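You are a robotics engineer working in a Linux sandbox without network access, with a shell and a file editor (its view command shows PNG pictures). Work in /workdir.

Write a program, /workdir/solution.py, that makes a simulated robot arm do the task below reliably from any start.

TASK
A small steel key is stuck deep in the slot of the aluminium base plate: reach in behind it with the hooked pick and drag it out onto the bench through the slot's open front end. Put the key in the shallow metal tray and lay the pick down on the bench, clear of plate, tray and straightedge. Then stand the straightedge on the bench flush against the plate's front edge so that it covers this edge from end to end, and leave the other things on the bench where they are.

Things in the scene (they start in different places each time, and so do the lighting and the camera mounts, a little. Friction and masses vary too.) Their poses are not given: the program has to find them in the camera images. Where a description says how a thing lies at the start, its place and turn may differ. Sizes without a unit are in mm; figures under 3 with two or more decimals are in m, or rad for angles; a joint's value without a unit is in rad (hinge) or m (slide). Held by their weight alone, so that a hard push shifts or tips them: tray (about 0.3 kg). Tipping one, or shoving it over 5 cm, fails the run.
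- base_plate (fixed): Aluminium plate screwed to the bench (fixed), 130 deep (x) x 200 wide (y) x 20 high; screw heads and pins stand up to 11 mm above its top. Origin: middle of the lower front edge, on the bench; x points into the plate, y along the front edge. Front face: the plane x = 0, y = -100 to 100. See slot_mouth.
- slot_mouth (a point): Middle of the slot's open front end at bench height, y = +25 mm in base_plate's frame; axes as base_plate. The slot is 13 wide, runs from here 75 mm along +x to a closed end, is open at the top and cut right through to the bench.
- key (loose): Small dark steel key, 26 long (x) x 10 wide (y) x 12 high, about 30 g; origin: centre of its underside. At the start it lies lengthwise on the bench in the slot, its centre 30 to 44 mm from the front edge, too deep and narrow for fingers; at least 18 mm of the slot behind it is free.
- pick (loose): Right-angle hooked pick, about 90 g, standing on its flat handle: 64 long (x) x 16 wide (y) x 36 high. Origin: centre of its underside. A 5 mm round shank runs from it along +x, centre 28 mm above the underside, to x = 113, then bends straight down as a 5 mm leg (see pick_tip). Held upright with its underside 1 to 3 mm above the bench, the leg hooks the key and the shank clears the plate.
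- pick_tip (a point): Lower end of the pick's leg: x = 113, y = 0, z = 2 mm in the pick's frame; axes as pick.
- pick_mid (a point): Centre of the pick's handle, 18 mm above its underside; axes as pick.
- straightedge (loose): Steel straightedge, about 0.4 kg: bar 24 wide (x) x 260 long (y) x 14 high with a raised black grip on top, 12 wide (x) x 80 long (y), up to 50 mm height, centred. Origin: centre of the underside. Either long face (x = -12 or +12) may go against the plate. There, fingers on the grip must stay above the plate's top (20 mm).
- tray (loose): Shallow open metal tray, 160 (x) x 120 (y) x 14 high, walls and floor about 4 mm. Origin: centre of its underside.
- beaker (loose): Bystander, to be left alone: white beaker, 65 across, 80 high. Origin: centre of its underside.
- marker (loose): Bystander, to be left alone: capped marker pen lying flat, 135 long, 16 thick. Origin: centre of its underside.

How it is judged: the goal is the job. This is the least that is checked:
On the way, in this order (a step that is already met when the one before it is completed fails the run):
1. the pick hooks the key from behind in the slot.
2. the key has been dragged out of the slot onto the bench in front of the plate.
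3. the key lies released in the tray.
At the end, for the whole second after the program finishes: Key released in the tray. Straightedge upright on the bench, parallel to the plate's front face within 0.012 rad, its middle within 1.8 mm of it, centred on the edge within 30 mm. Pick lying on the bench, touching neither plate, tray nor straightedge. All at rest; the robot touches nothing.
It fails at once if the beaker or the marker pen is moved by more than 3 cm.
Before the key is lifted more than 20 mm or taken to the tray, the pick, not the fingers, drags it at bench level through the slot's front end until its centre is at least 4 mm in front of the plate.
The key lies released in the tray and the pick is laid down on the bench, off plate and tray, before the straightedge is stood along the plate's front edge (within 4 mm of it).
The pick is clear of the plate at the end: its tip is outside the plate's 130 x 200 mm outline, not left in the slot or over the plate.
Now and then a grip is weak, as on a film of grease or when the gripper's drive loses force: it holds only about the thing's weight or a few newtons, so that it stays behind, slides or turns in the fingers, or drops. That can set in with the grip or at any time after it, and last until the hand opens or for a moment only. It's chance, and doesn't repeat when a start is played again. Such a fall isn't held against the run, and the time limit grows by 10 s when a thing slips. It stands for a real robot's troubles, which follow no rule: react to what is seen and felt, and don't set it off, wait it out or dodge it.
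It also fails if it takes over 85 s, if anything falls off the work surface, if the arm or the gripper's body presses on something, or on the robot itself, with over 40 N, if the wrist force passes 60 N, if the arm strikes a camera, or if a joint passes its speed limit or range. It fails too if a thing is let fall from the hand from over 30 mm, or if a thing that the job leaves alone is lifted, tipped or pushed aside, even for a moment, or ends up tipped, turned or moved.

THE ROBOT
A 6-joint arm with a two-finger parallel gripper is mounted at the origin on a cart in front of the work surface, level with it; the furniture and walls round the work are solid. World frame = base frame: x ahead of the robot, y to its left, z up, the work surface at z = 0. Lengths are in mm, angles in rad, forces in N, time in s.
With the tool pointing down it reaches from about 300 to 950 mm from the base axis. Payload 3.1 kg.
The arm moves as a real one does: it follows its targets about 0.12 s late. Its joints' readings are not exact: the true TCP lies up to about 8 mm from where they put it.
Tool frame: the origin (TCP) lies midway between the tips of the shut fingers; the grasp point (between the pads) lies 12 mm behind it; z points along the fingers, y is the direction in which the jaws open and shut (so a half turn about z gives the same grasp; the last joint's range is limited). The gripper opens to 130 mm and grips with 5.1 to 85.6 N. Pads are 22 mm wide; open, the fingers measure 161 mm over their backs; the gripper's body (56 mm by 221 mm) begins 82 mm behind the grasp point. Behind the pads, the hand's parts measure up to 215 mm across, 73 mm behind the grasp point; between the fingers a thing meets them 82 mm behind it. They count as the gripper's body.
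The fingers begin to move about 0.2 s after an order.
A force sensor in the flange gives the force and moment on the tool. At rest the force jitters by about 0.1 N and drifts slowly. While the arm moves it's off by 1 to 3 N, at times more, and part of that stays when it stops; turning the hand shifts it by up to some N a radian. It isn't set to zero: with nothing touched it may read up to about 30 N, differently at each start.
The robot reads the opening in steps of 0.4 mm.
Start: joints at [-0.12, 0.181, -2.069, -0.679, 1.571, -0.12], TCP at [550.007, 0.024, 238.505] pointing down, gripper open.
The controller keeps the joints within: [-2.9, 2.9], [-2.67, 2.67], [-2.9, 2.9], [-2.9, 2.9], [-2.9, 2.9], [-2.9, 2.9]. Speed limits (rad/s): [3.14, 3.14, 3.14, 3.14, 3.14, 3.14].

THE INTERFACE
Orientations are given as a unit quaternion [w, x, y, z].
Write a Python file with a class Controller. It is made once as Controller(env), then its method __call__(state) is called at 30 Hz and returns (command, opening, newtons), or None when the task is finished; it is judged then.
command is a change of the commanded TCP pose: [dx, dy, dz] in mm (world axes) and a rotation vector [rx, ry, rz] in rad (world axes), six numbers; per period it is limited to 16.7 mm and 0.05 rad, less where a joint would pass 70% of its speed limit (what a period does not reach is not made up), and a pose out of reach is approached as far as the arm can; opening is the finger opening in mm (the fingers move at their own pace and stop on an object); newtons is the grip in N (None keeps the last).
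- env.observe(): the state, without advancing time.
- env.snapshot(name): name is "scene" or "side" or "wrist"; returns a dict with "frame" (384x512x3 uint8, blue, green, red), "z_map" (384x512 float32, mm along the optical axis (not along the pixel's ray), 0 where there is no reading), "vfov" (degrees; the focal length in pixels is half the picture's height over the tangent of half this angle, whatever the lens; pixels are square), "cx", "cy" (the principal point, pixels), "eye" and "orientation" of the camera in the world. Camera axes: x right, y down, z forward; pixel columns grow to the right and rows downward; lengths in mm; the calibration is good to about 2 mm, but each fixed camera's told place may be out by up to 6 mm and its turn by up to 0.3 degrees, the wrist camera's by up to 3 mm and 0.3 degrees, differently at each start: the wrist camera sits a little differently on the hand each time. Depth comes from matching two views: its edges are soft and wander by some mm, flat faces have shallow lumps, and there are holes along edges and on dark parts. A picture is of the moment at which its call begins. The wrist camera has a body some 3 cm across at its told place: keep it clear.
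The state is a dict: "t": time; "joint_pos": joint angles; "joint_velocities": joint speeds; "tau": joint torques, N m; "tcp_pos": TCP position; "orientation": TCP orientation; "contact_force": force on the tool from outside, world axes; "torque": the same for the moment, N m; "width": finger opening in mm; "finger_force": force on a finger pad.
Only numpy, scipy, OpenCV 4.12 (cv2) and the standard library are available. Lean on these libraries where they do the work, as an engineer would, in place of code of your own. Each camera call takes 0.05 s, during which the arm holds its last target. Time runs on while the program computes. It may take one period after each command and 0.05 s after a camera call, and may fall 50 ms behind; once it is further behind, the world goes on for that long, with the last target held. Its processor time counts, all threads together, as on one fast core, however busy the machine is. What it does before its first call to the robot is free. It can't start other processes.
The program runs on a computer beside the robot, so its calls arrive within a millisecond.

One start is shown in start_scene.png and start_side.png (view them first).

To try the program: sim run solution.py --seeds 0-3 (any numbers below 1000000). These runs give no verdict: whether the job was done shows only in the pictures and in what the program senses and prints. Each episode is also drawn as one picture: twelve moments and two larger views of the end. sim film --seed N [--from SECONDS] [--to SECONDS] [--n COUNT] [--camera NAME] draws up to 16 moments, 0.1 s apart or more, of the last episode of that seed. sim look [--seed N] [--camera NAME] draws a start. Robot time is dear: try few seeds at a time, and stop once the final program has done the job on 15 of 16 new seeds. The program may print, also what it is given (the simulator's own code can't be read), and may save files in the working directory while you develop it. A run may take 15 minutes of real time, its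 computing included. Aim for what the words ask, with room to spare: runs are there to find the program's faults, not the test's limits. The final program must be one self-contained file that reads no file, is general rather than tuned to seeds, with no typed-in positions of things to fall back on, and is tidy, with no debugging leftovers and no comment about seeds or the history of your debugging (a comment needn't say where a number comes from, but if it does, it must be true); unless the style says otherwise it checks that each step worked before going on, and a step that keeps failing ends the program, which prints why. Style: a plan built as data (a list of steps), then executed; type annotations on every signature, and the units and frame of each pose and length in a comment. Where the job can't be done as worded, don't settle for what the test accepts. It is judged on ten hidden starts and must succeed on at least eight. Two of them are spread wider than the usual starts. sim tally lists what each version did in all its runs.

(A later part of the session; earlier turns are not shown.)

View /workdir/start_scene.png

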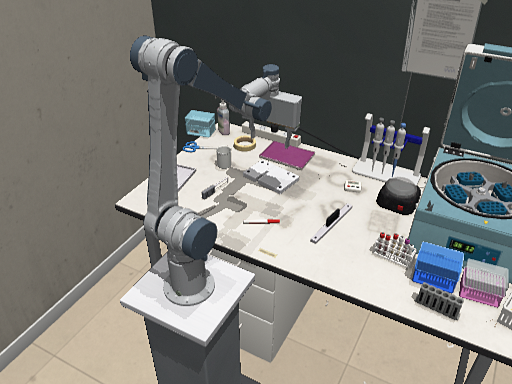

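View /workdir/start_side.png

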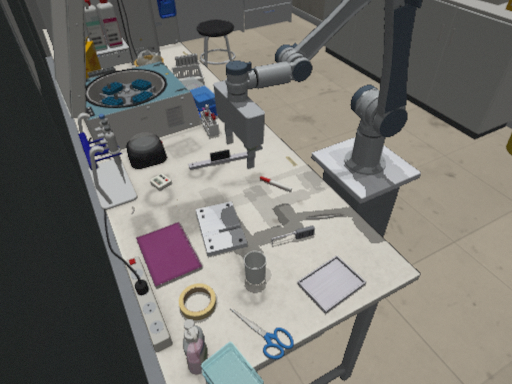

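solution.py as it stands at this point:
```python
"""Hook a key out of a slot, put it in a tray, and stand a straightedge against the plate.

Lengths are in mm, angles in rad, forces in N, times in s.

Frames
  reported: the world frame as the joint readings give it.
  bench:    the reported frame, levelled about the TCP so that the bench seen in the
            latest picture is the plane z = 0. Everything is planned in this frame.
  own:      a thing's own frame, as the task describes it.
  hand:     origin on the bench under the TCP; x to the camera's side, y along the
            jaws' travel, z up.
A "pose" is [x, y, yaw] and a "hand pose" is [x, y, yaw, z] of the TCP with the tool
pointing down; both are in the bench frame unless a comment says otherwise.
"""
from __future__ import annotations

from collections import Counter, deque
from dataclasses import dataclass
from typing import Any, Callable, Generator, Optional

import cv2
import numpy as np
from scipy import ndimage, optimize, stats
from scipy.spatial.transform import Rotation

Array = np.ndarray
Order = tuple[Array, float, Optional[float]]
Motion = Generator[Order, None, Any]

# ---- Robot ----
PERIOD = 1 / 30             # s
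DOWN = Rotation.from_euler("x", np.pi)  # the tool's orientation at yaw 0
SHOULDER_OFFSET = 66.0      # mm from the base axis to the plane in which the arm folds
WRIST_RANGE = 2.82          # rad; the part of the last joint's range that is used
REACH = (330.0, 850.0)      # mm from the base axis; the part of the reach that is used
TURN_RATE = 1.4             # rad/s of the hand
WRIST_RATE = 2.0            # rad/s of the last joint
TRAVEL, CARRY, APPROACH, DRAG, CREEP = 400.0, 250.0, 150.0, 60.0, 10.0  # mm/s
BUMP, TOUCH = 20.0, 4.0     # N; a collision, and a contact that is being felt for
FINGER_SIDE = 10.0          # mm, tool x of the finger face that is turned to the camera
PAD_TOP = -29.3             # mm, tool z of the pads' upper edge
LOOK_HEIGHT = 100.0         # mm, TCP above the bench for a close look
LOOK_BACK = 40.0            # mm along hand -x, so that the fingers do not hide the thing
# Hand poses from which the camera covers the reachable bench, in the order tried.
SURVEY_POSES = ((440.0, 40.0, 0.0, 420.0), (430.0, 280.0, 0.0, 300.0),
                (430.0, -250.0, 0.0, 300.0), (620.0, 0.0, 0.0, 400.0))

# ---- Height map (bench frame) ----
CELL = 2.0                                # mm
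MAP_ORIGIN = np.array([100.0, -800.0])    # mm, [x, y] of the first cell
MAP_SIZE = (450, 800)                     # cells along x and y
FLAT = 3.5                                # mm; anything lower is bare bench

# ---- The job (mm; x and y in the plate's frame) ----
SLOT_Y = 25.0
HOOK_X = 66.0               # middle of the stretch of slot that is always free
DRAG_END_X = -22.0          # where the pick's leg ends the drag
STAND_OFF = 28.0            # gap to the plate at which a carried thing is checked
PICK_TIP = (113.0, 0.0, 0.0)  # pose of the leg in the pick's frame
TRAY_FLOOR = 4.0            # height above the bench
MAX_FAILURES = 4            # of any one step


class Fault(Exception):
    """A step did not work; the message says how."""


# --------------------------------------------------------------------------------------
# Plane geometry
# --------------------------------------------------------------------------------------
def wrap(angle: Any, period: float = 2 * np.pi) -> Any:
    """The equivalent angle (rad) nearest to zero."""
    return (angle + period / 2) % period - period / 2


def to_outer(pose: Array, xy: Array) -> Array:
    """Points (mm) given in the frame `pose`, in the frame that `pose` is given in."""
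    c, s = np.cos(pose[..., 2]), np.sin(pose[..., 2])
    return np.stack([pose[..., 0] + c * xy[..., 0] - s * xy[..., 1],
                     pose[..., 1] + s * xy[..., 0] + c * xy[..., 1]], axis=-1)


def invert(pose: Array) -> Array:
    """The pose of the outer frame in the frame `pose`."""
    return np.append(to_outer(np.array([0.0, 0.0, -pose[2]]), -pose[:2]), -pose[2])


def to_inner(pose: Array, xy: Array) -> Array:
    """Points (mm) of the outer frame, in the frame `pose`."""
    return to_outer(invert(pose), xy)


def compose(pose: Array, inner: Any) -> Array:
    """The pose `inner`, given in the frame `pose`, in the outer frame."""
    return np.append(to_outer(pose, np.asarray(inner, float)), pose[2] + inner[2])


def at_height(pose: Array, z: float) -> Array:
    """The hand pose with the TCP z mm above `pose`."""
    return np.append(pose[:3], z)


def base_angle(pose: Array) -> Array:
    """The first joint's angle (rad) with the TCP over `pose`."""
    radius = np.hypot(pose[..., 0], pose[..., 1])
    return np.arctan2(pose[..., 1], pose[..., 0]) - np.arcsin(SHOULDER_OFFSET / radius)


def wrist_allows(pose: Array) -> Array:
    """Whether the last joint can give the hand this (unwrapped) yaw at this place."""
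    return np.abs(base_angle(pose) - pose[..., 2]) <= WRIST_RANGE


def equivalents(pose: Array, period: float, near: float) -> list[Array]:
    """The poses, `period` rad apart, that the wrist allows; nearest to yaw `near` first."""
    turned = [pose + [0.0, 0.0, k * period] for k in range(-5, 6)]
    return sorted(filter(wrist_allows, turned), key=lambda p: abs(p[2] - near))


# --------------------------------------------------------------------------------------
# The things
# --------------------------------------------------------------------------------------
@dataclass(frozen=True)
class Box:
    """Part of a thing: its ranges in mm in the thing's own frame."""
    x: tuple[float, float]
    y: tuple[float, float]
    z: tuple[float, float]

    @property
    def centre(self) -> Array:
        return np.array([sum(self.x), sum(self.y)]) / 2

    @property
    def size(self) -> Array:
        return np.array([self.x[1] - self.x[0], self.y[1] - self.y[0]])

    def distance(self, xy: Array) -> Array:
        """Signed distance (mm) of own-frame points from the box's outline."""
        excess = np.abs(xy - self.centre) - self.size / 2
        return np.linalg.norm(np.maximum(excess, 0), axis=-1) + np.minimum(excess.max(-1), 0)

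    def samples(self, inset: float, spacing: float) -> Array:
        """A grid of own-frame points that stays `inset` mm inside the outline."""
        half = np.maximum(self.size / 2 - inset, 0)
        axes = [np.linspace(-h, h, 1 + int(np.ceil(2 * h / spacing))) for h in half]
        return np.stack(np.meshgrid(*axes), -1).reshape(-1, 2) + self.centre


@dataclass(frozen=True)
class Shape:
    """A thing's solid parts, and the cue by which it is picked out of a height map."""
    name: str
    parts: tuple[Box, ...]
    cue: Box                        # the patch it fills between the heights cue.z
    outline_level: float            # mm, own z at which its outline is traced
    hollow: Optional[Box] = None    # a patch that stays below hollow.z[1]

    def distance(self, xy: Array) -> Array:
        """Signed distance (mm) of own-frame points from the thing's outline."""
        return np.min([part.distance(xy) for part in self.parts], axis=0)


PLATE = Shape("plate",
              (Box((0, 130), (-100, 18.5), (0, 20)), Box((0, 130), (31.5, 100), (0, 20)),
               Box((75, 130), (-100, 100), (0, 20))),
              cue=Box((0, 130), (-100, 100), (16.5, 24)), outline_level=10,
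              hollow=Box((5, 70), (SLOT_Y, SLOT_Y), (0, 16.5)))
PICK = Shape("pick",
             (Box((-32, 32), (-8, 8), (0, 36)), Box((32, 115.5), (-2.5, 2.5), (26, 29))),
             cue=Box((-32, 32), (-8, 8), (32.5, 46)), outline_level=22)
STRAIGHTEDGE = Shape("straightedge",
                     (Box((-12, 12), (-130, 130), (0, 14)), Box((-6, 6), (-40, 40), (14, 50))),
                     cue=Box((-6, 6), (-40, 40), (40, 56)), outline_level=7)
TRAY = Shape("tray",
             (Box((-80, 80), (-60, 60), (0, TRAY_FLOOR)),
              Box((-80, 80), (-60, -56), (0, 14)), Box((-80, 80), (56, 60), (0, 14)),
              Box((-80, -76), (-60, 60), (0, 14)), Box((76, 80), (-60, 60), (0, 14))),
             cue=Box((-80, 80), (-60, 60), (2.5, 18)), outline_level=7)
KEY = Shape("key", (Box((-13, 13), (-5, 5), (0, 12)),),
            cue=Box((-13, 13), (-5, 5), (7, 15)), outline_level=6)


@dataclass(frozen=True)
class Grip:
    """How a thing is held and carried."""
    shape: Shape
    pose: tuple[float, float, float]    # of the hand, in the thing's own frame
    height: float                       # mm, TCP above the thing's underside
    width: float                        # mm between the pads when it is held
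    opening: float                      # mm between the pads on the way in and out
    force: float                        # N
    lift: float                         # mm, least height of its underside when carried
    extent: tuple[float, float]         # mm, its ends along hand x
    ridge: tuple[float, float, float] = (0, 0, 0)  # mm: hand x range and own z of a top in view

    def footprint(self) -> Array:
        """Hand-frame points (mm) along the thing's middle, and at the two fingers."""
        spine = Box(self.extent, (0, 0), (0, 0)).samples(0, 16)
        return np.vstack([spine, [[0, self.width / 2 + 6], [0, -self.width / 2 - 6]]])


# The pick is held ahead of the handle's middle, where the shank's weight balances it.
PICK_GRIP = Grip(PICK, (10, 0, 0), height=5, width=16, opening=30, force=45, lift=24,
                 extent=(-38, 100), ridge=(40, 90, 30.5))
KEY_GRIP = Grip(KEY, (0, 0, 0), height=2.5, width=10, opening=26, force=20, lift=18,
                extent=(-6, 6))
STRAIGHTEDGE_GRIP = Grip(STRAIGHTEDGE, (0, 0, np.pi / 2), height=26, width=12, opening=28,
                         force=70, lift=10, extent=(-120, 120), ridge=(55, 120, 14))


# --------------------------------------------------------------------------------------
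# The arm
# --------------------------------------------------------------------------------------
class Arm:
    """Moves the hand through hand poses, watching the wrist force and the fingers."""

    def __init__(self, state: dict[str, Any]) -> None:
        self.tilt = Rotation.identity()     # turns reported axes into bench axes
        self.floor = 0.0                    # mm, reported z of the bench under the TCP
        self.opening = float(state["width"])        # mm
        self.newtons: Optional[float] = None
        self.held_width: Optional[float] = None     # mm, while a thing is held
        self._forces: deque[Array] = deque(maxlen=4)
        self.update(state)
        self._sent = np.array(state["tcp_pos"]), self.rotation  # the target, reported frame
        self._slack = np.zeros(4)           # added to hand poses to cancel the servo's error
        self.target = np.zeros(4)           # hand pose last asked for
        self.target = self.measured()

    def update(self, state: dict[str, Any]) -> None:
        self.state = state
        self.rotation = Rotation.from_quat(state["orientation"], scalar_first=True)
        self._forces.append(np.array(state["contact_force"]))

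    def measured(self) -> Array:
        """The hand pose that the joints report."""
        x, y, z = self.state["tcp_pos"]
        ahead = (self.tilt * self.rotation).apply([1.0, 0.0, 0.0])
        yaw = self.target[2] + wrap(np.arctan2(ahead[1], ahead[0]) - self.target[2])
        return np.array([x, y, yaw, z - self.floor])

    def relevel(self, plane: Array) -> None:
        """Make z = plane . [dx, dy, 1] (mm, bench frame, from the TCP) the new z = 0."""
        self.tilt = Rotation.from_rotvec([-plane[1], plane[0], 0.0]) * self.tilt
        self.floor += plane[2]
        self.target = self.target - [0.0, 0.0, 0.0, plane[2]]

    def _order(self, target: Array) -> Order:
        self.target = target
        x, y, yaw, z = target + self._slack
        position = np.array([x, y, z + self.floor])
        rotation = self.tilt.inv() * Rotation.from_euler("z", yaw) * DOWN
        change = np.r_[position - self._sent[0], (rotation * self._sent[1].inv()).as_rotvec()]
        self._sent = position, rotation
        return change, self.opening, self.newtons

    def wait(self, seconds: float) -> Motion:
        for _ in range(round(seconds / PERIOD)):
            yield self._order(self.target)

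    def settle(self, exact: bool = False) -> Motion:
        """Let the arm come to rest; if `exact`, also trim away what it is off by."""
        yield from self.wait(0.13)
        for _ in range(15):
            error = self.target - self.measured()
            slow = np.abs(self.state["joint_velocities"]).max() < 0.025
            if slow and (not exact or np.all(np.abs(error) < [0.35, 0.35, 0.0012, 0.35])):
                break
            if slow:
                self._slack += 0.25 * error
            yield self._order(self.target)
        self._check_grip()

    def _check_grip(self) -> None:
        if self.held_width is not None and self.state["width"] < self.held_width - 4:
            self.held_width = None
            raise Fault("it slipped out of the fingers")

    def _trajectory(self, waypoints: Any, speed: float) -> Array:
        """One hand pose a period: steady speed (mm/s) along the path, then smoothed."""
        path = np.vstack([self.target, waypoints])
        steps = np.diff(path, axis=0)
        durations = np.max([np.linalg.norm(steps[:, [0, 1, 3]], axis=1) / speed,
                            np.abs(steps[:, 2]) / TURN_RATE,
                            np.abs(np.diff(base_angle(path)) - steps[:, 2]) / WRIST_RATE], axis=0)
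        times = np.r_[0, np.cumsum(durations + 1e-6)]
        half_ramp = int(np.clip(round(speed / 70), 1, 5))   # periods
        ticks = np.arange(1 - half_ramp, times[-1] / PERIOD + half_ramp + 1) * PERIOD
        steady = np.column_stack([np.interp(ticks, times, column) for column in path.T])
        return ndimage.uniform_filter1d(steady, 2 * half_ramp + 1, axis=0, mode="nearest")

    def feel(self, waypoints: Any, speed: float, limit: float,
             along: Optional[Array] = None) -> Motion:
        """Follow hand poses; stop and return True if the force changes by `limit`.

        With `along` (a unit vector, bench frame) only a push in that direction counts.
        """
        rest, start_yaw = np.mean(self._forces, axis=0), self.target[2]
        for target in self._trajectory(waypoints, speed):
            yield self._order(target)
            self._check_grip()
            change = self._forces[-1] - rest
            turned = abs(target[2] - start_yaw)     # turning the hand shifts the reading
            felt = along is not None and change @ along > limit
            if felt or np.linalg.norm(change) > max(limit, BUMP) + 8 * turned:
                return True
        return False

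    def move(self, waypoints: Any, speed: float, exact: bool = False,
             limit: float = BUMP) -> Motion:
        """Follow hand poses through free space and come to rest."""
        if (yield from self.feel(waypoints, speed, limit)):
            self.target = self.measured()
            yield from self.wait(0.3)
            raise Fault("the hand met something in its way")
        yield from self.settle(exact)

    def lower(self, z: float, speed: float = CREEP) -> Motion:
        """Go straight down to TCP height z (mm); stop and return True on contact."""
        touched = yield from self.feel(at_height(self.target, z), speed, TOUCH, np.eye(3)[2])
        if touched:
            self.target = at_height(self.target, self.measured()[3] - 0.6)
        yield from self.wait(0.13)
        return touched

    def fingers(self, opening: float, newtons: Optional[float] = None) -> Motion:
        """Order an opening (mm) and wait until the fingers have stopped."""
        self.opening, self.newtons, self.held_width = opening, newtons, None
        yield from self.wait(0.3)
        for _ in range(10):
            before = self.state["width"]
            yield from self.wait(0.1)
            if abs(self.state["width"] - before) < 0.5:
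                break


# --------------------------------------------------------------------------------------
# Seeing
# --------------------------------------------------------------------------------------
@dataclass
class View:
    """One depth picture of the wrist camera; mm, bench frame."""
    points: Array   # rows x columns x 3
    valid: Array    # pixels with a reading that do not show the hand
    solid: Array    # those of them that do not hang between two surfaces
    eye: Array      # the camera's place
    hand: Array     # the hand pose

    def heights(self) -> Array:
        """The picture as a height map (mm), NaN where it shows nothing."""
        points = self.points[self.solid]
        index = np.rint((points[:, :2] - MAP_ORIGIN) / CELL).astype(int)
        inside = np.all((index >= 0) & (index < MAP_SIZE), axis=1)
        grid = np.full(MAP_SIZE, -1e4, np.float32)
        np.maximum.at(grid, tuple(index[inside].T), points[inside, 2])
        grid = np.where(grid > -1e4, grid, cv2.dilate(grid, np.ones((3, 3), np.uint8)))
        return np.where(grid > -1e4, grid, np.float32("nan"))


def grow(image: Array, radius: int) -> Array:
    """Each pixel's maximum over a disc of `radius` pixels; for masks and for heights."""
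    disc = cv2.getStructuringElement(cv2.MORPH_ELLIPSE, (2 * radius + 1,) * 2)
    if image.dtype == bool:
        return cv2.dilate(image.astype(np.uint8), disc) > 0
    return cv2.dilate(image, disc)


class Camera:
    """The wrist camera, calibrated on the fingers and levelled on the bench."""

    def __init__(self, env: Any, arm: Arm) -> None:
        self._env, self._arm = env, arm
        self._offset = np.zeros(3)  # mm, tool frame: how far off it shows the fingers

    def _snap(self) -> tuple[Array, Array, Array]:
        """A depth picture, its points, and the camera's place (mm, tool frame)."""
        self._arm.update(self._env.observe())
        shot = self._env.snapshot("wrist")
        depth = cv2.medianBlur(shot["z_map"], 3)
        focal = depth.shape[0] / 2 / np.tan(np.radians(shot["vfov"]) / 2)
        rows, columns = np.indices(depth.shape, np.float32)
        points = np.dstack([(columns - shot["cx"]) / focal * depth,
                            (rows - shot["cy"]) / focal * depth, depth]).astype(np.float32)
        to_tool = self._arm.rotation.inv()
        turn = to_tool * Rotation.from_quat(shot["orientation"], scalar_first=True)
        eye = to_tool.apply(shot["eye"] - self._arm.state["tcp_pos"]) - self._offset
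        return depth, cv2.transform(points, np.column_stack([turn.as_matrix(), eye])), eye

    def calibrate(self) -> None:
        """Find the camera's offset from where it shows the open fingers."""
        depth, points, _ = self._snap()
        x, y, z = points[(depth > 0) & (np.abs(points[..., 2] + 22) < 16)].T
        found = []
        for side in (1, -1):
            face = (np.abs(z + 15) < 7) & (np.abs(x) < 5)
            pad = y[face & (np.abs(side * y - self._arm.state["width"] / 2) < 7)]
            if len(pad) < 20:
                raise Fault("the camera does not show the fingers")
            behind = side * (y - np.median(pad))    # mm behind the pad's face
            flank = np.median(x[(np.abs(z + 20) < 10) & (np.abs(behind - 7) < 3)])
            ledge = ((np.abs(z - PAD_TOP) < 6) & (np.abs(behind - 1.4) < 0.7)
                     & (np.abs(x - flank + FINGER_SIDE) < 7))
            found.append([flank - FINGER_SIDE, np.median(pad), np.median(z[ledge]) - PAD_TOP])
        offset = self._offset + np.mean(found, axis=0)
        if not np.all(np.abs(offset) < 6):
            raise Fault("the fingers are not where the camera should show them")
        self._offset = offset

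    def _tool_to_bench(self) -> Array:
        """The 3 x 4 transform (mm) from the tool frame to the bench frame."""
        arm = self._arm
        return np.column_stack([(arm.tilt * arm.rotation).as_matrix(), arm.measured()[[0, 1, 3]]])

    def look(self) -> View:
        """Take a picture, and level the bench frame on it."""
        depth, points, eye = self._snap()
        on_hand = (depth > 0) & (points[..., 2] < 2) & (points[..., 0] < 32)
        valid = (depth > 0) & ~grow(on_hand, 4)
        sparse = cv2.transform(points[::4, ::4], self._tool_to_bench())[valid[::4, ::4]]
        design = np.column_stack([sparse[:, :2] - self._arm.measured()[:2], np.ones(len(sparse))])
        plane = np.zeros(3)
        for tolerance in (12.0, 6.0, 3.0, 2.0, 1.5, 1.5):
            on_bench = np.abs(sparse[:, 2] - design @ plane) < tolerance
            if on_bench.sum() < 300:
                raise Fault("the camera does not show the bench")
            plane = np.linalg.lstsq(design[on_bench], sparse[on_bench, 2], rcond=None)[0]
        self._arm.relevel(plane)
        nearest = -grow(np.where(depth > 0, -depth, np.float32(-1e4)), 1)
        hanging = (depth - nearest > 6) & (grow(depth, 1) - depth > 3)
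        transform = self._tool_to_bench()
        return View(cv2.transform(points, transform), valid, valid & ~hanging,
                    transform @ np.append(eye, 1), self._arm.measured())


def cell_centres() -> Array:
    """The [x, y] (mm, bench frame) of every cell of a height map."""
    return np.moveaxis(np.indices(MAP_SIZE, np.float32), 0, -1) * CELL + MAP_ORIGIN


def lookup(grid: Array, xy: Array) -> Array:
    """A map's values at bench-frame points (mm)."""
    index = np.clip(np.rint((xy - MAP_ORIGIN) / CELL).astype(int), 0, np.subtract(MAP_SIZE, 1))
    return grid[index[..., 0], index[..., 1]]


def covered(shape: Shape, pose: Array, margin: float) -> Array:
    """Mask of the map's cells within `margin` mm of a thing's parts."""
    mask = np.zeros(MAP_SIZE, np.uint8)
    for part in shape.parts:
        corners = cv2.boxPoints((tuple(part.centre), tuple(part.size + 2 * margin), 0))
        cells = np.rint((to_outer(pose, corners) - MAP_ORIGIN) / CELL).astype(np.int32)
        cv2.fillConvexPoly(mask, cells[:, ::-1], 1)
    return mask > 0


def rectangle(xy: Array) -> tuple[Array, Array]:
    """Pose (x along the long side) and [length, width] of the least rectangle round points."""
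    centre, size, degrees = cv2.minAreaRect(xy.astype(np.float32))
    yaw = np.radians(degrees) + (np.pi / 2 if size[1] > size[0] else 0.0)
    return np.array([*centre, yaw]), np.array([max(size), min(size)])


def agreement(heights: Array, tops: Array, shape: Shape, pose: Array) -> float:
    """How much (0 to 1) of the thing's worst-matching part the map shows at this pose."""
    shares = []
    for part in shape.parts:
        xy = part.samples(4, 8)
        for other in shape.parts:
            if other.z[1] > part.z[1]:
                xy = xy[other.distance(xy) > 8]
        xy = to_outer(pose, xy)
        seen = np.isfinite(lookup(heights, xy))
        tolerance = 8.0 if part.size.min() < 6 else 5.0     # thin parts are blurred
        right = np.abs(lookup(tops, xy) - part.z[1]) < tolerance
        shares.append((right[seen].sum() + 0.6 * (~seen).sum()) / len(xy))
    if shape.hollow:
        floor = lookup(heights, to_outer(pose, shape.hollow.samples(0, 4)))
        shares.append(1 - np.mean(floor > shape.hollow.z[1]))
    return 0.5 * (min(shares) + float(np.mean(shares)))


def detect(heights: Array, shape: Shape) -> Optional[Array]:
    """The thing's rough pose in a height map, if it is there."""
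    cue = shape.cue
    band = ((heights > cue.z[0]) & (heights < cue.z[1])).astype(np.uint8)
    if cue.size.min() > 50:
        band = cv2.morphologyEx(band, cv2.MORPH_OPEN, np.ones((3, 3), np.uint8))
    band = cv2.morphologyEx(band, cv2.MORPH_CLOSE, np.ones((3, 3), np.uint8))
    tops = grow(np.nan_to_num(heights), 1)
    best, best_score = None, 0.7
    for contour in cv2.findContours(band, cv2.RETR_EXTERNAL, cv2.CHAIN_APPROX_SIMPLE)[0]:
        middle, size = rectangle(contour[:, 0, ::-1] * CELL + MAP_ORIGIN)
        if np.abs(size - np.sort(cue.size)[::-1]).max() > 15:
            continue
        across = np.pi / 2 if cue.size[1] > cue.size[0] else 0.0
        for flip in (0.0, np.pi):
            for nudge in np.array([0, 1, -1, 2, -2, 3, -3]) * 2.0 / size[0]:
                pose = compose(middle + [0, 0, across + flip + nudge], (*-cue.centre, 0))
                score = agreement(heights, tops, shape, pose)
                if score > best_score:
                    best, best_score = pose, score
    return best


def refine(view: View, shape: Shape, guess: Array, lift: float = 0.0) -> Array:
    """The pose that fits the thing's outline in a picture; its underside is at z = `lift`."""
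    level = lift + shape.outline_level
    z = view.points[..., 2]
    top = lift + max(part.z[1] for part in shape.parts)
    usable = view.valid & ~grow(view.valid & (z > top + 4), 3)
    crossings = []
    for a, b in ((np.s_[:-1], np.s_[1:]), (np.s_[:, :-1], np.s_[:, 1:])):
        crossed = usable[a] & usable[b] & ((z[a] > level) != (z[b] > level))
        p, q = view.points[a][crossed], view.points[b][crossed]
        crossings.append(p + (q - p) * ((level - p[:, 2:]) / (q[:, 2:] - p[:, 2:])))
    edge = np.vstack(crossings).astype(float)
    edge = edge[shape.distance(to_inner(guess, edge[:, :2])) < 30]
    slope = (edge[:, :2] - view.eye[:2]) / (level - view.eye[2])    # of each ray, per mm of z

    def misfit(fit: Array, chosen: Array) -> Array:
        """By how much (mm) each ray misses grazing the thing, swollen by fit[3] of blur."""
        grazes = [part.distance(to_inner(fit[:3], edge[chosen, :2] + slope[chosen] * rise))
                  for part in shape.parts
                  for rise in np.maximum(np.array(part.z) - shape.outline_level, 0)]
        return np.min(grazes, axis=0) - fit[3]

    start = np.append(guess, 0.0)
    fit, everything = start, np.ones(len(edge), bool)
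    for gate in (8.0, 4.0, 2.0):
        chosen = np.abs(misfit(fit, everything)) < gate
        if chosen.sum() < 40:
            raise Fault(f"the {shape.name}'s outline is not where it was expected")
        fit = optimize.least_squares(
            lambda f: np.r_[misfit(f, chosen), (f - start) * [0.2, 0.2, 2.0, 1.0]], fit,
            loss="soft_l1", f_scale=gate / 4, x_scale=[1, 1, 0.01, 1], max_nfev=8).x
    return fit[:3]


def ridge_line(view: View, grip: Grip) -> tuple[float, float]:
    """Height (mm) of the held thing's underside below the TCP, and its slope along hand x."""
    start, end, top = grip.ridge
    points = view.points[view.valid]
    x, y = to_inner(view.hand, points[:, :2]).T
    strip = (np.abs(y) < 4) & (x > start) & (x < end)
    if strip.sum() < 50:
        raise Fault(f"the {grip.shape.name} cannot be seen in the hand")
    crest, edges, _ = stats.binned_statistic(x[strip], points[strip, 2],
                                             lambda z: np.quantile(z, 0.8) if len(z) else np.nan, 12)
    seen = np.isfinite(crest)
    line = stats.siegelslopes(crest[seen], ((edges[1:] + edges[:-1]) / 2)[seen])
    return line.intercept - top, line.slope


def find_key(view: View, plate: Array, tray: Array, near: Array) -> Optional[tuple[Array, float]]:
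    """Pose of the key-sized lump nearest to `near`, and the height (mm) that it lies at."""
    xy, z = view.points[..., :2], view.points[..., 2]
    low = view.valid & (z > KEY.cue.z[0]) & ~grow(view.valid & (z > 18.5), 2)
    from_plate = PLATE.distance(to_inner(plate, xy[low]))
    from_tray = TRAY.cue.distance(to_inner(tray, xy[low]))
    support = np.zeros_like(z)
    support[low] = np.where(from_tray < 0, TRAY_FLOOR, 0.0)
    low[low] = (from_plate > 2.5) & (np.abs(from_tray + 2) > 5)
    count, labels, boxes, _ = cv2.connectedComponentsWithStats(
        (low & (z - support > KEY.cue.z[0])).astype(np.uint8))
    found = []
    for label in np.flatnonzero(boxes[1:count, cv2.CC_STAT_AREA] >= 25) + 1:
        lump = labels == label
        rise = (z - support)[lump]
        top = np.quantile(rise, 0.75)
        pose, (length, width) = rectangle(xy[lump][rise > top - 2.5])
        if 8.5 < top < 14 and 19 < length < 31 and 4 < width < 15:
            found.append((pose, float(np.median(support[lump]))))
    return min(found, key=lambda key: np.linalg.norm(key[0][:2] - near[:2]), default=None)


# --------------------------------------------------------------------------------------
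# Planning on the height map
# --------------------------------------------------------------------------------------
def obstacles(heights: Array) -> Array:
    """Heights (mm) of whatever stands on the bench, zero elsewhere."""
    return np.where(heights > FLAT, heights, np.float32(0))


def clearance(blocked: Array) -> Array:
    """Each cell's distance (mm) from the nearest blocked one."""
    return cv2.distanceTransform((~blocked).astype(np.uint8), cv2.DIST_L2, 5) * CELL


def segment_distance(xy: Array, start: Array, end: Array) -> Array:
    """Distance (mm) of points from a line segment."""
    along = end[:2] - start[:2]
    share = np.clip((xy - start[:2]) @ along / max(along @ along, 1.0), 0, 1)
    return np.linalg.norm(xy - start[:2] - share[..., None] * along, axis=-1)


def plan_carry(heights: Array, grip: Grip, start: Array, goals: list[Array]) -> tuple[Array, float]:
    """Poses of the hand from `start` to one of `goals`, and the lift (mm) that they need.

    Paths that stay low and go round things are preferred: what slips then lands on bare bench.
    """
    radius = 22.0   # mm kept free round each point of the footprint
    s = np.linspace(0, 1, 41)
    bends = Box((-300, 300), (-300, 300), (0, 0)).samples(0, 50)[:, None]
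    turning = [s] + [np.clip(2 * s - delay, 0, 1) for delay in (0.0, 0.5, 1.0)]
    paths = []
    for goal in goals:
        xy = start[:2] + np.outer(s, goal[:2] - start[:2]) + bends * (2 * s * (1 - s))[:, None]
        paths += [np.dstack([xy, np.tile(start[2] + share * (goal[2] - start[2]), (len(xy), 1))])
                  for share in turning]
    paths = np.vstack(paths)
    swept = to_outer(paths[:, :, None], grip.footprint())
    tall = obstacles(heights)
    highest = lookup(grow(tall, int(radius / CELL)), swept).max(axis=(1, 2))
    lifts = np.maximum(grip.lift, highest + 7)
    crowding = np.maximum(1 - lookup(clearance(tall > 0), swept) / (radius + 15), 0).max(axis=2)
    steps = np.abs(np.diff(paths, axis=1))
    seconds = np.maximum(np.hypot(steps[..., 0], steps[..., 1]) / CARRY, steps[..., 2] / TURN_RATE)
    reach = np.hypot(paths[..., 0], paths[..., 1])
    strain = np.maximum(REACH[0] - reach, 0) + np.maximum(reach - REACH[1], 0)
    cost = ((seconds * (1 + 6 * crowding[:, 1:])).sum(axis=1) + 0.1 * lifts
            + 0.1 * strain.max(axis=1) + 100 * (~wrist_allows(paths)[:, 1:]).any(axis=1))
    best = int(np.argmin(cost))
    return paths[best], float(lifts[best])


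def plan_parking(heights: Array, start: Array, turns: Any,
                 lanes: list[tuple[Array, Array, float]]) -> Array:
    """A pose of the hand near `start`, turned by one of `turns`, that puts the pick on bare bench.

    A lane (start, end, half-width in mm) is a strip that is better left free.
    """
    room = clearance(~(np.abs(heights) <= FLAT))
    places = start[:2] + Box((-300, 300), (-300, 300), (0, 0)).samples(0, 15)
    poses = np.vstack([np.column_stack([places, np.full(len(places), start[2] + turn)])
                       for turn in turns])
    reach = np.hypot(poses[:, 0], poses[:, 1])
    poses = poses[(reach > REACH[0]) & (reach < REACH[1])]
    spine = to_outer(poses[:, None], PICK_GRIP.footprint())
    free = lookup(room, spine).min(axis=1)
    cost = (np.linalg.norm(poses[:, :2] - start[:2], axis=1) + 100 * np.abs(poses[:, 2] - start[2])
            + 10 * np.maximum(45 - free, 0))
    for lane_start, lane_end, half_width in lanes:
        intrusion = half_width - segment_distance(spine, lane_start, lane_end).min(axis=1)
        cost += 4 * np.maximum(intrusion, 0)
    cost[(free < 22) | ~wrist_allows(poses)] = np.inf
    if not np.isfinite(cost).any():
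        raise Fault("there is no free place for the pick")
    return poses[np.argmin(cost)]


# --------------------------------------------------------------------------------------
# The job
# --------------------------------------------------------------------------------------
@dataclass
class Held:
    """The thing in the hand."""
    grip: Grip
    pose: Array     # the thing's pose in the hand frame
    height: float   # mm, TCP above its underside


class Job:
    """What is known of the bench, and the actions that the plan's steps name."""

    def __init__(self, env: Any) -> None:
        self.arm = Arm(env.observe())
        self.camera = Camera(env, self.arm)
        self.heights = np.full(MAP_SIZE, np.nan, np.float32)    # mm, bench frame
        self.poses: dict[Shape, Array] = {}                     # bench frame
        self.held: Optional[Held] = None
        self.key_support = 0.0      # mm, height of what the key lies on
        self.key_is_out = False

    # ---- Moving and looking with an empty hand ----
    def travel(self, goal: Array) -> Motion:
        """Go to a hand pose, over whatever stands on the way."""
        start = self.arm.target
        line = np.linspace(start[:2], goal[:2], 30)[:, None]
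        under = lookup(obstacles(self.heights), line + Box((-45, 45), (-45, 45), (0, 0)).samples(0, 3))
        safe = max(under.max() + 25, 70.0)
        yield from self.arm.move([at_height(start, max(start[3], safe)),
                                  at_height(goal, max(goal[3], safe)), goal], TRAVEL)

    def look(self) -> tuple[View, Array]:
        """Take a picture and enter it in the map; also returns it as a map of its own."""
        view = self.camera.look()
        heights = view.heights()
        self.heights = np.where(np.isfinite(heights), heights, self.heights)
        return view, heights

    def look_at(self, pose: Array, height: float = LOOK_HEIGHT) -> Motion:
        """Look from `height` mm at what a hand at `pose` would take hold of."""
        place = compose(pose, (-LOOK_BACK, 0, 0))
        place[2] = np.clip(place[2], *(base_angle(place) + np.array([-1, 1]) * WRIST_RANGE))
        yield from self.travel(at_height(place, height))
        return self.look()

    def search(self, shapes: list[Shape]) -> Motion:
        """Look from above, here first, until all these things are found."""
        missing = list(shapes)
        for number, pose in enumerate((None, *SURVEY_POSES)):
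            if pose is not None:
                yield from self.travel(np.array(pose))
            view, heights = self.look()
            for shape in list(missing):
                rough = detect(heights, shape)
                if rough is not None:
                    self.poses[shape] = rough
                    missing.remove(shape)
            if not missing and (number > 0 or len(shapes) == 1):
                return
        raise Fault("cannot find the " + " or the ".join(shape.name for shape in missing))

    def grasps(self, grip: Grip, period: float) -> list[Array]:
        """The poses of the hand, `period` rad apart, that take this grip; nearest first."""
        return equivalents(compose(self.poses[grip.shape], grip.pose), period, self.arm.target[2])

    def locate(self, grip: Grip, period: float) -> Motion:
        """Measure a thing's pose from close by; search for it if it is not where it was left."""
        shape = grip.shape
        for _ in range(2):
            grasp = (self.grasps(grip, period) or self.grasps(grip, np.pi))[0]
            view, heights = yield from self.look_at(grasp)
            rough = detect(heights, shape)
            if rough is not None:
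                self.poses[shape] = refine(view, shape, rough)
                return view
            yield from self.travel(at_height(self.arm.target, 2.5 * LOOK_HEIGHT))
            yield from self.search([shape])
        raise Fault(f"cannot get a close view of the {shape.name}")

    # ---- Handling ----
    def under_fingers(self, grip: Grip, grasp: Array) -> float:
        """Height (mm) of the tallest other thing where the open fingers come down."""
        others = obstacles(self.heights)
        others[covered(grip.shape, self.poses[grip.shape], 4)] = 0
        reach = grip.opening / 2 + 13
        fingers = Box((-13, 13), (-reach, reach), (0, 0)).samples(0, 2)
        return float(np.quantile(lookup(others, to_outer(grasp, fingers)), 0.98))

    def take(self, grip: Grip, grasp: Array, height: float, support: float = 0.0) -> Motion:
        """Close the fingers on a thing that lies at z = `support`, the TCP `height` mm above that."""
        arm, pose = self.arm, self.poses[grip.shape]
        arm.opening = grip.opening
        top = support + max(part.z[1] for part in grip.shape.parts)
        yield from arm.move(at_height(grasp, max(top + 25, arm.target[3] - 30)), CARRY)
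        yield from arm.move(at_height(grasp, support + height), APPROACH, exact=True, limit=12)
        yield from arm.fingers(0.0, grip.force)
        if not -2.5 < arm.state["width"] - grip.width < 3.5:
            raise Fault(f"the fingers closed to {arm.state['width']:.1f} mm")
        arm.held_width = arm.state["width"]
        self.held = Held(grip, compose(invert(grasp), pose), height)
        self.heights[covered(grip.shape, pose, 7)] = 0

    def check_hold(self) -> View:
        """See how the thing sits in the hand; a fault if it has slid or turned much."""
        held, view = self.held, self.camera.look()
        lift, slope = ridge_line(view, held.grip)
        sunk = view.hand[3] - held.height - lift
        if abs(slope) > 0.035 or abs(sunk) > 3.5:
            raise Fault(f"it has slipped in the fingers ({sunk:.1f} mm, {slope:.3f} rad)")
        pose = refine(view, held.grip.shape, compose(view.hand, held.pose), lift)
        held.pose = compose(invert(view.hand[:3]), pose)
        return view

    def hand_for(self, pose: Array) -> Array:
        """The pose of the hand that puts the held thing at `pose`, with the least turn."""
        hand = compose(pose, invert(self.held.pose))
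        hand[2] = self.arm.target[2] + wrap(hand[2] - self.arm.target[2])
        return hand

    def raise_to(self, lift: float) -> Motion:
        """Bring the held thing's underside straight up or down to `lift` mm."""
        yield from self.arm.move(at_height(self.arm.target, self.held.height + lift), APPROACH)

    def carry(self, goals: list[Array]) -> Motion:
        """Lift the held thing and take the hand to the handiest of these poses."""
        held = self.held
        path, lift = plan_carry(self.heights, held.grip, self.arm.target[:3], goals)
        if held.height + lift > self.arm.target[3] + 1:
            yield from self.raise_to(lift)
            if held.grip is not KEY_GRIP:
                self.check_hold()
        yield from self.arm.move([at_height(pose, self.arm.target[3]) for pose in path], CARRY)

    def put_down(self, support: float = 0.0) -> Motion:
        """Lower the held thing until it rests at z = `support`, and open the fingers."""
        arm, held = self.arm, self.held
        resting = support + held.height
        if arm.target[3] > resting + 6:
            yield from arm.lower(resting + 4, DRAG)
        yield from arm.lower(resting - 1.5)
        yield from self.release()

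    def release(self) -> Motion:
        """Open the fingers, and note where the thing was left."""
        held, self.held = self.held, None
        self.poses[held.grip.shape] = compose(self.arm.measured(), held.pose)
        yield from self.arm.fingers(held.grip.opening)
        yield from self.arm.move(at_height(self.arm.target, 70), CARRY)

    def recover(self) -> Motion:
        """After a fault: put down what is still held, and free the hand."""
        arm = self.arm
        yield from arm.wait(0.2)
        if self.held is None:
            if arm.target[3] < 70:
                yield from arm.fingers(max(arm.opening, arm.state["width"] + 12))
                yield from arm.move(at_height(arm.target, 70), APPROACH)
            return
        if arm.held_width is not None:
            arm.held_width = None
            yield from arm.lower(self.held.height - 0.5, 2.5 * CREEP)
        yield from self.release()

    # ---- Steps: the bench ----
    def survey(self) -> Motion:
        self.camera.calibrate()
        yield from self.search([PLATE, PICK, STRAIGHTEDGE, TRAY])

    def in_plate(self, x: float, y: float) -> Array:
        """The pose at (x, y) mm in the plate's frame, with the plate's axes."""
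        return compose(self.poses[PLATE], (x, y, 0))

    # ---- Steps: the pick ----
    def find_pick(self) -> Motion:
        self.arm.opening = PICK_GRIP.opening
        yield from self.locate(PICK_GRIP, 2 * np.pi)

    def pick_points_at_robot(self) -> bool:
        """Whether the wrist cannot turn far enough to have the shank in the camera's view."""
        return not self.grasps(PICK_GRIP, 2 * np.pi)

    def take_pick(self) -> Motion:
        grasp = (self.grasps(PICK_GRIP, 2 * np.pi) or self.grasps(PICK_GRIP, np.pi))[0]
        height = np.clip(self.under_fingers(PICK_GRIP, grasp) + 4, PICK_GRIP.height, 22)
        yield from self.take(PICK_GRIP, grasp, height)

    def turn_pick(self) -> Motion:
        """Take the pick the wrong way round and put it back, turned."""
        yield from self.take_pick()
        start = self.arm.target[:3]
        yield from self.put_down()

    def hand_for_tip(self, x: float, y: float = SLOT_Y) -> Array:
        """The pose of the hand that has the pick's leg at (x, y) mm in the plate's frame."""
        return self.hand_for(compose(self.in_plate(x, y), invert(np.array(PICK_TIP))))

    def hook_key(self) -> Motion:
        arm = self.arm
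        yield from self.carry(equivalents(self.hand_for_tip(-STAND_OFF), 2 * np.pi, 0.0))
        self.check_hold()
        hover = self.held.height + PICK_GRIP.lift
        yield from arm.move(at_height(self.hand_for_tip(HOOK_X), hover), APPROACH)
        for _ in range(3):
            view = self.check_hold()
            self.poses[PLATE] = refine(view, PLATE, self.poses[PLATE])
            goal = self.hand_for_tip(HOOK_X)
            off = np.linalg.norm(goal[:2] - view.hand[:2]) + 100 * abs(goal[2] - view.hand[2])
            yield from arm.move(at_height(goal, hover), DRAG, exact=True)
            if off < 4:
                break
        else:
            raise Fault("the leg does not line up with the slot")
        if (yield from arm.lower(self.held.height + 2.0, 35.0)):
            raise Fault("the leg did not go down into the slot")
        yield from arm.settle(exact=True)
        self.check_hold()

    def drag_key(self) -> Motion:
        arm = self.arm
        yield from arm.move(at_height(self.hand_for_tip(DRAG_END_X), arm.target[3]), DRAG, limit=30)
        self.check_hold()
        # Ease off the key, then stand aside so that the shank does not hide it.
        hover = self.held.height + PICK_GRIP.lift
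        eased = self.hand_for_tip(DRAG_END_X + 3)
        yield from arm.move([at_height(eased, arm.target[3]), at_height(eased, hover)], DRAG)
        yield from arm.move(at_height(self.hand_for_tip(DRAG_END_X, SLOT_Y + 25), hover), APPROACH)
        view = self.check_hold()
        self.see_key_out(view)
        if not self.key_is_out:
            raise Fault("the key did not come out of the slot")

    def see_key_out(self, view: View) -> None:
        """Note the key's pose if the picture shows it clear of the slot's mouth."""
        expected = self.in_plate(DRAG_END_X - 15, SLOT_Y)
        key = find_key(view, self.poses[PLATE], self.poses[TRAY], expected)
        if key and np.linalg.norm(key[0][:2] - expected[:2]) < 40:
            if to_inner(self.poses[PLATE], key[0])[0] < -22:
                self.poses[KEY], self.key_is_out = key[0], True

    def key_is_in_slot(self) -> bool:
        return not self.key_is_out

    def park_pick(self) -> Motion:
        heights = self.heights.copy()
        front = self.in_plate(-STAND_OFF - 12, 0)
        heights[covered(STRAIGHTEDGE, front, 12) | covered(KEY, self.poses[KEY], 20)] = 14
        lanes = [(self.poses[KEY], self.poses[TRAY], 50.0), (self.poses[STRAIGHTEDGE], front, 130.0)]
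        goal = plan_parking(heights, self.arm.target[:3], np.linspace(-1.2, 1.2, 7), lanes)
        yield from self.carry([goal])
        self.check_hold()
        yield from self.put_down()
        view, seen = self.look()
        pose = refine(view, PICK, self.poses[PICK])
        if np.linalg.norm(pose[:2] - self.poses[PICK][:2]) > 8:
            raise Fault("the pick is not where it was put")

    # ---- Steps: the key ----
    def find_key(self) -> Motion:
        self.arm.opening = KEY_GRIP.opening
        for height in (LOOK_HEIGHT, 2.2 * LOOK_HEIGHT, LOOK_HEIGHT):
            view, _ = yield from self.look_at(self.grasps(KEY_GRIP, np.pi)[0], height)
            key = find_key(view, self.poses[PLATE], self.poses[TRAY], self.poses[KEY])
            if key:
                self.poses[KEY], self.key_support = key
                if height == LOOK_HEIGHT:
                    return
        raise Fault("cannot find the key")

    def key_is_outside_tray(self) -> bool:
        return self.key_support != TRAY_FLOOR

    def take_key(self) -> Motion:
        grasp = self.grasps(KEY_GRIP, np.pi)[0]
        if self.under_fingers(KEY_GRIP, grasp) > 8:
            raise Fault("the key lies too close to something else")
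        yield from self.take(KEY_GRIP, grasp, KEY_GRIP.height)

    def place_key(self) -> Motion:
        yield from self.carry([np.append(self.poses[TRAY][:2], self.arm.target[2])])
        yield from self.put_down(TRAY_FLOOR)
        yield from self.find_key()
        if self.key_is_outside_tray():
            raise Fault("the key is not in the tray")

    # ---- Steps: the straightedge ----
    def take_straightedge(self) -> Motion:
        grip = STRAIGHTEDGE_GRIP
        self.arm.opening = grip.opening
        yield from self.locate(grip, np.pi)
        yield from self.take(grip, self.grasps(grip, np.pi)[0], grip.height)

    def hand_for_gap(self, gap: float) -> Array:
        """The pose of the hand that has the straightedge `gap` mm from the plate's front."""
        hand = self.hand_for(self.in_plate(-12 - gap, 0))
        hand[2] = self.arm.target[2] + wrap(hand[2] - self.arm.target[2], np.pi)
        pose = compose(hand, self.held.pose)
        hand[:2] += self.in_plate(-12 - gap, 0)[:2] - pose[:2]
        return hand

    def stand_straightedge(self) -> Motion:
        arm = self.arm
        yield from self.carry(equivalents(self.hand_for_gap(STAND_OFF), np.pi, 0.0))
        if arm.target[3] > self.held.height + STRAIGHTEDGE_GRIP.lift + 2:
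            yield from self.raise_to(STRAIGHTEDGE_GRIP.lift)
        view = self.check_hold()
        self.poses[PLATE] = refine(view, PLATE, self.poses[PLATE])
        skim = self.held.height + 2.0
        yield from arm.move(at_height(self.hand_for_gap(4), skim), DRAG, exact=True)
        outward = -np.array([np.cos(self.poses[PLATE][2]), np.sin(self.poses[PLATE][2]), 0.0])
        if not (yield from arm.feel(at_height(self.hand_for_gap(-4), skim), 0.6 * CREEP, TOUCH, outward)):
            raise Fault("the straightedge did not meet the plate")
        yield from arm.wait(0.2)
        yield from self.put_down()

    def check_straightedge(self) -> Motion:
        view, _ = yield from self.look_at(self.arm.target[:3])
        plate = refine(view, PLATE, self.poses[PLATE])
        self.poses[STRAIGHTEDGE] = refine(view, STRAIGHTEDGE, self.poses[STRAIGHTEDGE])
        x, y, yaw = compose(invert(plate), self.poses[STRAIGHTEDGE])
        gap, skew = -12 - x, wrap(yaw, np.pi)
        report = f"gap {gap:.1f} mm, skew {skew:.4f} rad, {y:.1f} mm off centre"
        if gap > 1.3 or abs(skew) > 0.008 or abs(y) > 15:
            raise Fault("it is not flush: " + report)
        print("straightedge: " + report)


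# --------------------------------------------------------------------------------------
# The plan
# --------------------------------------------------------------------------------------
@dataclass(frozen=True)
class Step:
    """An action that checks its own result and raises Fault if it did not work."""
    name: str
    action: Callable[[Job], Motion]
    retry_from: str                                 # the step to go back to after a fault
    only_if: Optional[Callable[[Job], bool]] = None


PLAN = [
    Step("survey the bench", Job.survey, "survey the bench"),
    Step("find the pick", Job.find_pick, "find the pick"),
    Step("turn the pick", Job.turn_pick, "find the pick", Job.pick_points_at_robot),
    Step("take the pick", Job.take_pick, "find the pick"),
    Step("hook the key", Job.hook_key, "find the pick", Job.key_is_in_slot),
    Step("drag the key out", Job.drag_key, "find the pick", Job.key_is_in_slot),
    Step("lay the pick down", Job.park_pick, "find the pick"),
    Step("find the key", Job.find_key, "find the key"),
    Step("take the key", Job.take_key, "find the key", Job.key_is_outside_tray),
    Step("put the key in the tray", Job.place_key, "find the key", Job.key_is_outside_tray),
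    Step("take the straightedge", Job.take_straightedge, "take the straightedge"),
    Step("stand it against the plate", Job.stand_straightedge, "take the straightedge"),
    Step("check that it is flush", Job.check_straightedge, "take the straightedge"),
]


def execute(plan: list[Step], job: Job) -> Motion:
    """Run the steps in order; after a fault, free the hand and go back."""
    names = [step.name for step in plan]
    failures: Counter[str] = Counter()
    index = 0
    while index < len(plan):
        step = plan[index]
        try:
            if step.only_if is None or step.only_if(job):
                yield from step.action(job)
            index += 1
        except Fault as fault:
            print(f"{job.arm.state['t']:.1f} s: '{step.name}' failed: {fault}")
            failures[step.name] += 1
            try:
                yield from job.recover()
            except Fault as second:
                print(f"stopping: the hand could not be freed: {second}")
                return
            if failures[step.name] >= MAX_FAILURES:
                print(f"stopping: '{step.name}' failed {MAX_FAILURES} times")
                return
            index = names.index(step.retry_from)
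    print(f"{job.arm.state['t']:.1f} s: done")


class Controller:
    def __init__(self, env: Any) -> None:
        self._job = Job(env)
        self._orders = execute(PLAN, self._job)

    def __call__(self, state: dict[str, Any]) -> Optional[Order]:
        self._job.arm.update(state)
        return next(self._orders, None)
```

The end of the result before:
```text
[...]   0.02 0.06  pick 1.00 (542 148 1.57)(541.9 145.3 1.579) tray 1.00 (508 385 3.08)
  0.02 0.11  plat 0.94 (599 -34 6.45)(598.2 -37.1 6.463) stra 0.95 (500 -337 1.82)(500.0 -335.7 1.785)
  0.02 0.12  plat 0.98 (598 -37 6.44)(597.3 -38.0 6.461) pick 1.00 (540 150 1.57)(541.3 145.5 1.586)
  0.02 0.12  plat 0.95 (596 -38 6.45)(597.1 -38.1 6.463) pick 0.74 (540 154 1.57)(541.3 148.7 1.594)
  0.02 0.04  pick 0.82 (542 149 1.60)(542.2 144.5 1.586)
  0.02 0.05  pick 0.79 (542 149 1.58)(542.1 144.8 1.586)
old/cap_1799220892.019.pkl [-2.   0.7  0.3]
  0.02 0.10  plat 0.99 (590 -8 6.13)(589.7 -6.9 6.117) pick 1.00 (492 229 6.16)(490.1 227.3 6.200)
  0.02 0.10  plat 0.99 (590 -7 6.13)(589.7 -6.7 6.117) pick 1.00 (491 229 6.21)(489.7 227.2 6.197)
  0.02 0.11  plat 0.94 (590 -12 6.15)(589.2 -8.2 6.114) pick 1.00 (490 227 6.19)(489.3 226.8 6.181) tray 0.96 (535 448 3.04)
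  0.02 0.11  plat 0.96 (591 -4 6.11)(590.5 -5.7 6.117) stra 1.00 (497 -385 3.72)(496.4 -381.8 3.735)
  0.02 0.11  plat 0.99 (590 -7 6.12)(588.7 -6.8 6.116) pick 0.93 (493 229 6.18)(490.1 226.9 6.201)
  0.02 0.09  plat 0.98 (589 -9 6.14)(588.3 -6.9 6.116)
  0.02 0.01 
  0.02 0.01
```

```bash
cd /workdir; python3 - <<'E'
s=open('solution.py').read()
def rep(a,b):
    global s
    assert s.count(a)==1,(s.count(a),a); s=s.replace(a,b)
def between(a,b,new):
    global s
    i=s.index(a); j=s.index(b,i); s=s[:i]+new+s[j:]
rep('from dataclasses import dataclass','from dataclasses import dataclass, replace')
rep("    ridge: tuple[float, float, float] = (0, 0, 0)  # mm: hand x range and own z of a top in view",
"    # mm: the hand x range and the own z of a top face that the camera sees, if there is one\n    ridge: Optional[tuple[float, float, float]] = None")
rep("KEY_GRIP = Grip(","BACKWARD_PICK_GRIP = replace(PICK_GRIP, pose=(10, 0, np.pi), extent=(-100, 38), ridge=None)\nKEY_GRIP = Grip(")
rep("if held.grip is not KEY_GRIP:","if held.grip.ridge:")
rep("def plan_parking(heights: Array, start: Array, turns: Any,","def plan_parking(heights: Array, grip: Grip, start: Array, turns: Any,")
rep("poses[:, None], PICK_GRIP.footprint())","poses[:, None], grip.footprint())")
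rep("plan_parking(heights, self.arm.target[:3], np.linspace(-1.2, 1.2, 7), lanes)","plan_parking(heights, PICK_GRIP, self.arm.target[:3], np.linspace(-1.2, 1.2, 7), lanes)")
between("    def search(","    def grasps(",'''    def spot(self, shapes: list[Shape]) -> list[Shape]:
        """Take a picture, note the rough poses of these things, and return those not in it."""
        _, heights = self.look()
        found = {shape: detect(heights, shape) for shape in shapes}
        self.poses.update({shape: pose for shape, pose in found.items() if pose is not None})
        return [shape for shape, pose in found.items() if pose is None]

    def search(self, shapes: list[Shape]) -> Motion:
        """Look from here, then from high above the bench, until these things are found."""
        missing = self.spot(shapes)
        for pose in SURVEY_POSES:
            if missing:
                yield from self.travel(np.array(pose))
                missing = self.spot(missing)
        if missing:
            raise Fault("cannot find the " + " or the ".join(shape.name for shape in missing))

''')
between("    def survey(","    def in_plate(",'''    def calibrate(self) -> Motion:
        yield from self.arm.wait(PERIOD)
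        self.camera.calibrate()

    def survey(self) -> Motion:
        missing = self.spot([PLATE, PICK, STRAIGHTEDGE, TRAY])
        self.arm.opening = PICK_GRIP.opening
        yield from self.travel(np.array(SURVEY_POSES[0]))
        yield from self.search(missing)

''')
between("    def find_pick(","    def hand_for_tip(",'''    def find_pick(self) -> Motion:
        self.arm.opening = PICK_GRIP.opening
        view = yield from self.locate(PICK_GRIP, 2 * np.pi)
        self.see_key_out(view)

    def pick_points_at_robot(self) -> bool:
        """Whether the wrist cannot turn far enough to have the shank in the camera's view."""
        return not self.grasps(PICK_GRIP, 2 * np.pi)

    def take_pick(self, grip: Grip = PICK_GRIP) -> Motion:
        grasps = self.grasps(grip, 2 * np.pi)
        if not grasps:
            raise Fault("the wrist cannot turn to the pick")
        height = np.clip(self.under_fingers(grip, grasps[0]) + 4, grip.height, 22)
        yield from self.take(grip, grasps[0], height)

    def turn_pick(self) -> Motion:
        """Take the pick backwards and put it down turned, so that it can be taken properly."""
        yield from self.take_pick(BACKWARD_PICK_GRIP)
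        yield from self.carry([plan_parking(self.heights, BACKWARD_PICK_GRIP, self.arm.target[:3],
                                            (-1.5, -1.0, 1.0, 1.5), [])])
        yield from self.put_down()
        yield from self.find_pick()

''')
rep('''    Step("survey the bench", Job.survey''','''    Step("calibrate the camera", Job.calibrate, "calibrate the camera"),
    Step("survey the bench", Job.survey''')
open('solution.py','w').write(s)
E
cat > devtail.py <<'E'


# ---------------- development logging ----------------
import pickle as _pk, time as _tm
_REC=[];_LOG=[];_J=[]
def _t(): return f"{_J[0].arm.state['t']:.1f}"
def _wrapstep(st):
    def act(job):
        print(_t(),'>',st.name); yield from st.action(job)
    return replace(st,action=act)
PLAN=[_wrapstep(s) for s in PLAN]
_rl=ridge_line
def ridge_line(view,grip):
    r=_rl(view,grip); print(_t(),f'    ridge lift {r[0]:.1f} sunk {view.hand[3]-_J[0].held.height-r[0]:.1f} slope {r[1]:.3f} ff {_J[0].arm.state["finger_force"]:.0f} w {_J[0].arm.state["width"]:.1f}'); return r
_rf=refine
def refine(view,shape,guess,lift=0.):
    r=_rf(view,shape,guess,lift); d=compose(invert(guess),r)
    if VERB: print(_t(),f'    {shape.name} {r.round(3)} moved {d[0]:.1f} {d[1]:.1f} {d[2]:.4f}')
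    return r
_pc=plan_carry
def plan_carry(h,g,s,goals):
    t=_tm.process_time();p,l=_pc(h,g,s,goals); print(_t(),f'    carry {p[0].round(1)} {p[20].round(1)} {p[-1].round(1)} lift {l:.0f}'); return p,l
_fk=find_key
def find_key(v,pl,tr,n):
    r=_fk(v,pl,tr,n); print(_t(),'    key',r and (compose(invert(tr if r[1] else pl),r[0]).round(2),r[1])); return r
_fe=Arm.feel
def _feel(self,w,sp,lim,along=None):
    r=yield from _fe(self,w,sp,lim,along)
    if along is not None and VERB: print(_t(),'    feel',r,self.measured().round(2),'goal',np.round(w,2))
    return r
Arm.feel=_feel
class _Env:
    def __init__(s,e): s.e=e
    def observe(s): return s.e.observe()
    def snapshot(s,n):
        st=s.e.observe(); d=s.e.snapshot(n); _REC.append(dict(d,state=st,name=n)); return d
_C=Controller
class Controller(_C):
    def __init__(s,env):
        np.set_printoptions(suppress=True); super().__init__(_Env(env)); _J.append(s._job)
    def __call__(s,st):
        _LOG.append(dict(st,target=s._job.arm.target.copy()))
        r=super().__call__(st)
        if r is None:
            n=f'runs/{_tm.time():.2f}.pkl'; print(n); _pk.dump((_REC,_LOG),open(n,'wb'))
        return r
E
mkdir -p runs; cat > dev.sh <<'E'
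#!/bin/bash
(cat solution.py; echo "VERB=${2:-0}"; cat devtail.py) > dev.py; sim run dev.py --seeds $1
E
chmod +x dev.sh; ./dev.sh 1-2 1
```

```text
seed 1: stopped at 3.00 s: the program stopped with an error, or used up its computing time (3.0 s)
  peaks (forces smoothed over 0.04 s; joint_speed as a share of its limit): {'wrist_N': 2.06, 'joint_speed': 0.41}
  printed:
    Traceback (most recent call last):
      File "/workdir/dev.py", line 1101, in __call__
        r=super().__call__(st)
      File "/workdir/dev.py", line 1057, in __call__
        return next(self._orders, None)
      File "/workdir/dev.py", line 1033, in execute
        yield from step.action(job)
      File "/workdir/dev.py", line 1067, in act
        print(_t(),'>',st.name); yield from st.action(job)
                                 ^^^^^^^^^^^^^^^^^^^^^^^^^
      File "/workdir/dev.py", line 849, in take_pick
        height = np.clip(self.under_fingers(grip, grasps[0]) + 4, grip.height, 22)
                         ~~~~~~~~~~~~~~~~~~^^^^^^^^^^^^^^^^^
      File "/workdir/dev.py", line 740, in under_fingers
        others[covered(grip.shape, self.poses[grip.shape], 4)] = 0
               ~~~~~~~^^^^^^^^^^^^^^^^^^^^^^^^^^^^^^^^^^^^^^^
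      File "/workdir/dev.py", line 453, in covered
        corners = cv2.boxPoints((tuple(part.centre), tuple(part.size + 2 * margin), 0))
    cv2.error: OpenCV(4.12.0) :-1: error: (-5:Bad argument) in function 'boxPoints'
    > Overload resolution failed:
    >  - Can't parse ''box' size'. Sequence item with index 0 has a wrong type
    >  - Can't parse ''box' size'. Sequence item with index 0 has a wrong type
    
    0.0 > calibrate the camera
    0.0 > survey the bench
    1.2 > find the pick
    3.0     pick [542.055 145.615   1.581] moved -1.4 -1.1 0.0101
    3.0     key None
    3.0 > take the pick
seed 2: stopped at 2.83 s: the program stopped with an error, or used up its computing time (2.83 s)
  peaks (forces smoothed over 0.04 s; joint_speed as a share of its limit): {'wrist_N': 2.63, 'joint_speed': 0.39}
  printed:
    Traceback (most recent call last):
      File "/workdir/dev.py", line 1101, in __call__
        r=super().__call__(st)
      File "/workdir/dev.py", line 1057, in __call__
        return next(self._orders, None)
      File "/workdir/dev.py", line 1033, in execute
        yield from step.action(job)
      File "/workdir/dev.py", line 1067, in act
        print(_t(),'>',st.name); yield from st.action(job)
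                                 ^^^^^^^^^^^^^^^^^^^^^^^^^
      File "/workdir/dev.py", line 849, in take_pick
        height = np.clip(self.under_fingers(grip, grasps[0]) + 4, grip.height, 22)
                         ~~~~~~~~~~~~~~~~~~^^^^^^^^^^^^^^^^^
      File "/workdir/dev.py", line 740, in under_fingers
        others[covered(grip.shape, self.poses[grip.shape], 4)] = 0
               ~~~~~~~^^^^^^^^^^^^^^^^^^^^^^^^^^^^^^^^^^^^^^^
      File "/workdir/dev.py", line 453, in covered
        corners = cv2.boxPoints((tuple(part.centre), tuple(part.size + 2 * margin), 0))
    cv2.error: OpenCV(4.12.0) :-1: error: (-5:Bad argument) in function 'boxPoints'
    > Overload resolution failed:
    >  - Can't parse ''box' size'. Sequence item with index 0 has a wrong type
    >  - Can't parse ''box' size'. Sequence item with index 0 has a wrong type
    
    0.0 > calibrate the camera
    0.0 > survey the bench
    1.2 > find the pick
    2.8     pick [487.464 226.413   6.183] moved -2.3 -0.6 0.0047
    2.8     key None
    2.8 > take the pick
seed 1 drawn, picture: /workdir/pics/film_19_1.png
seed 2 drawn, picture: /workdir/pics/film_19_2.png
2 run
```

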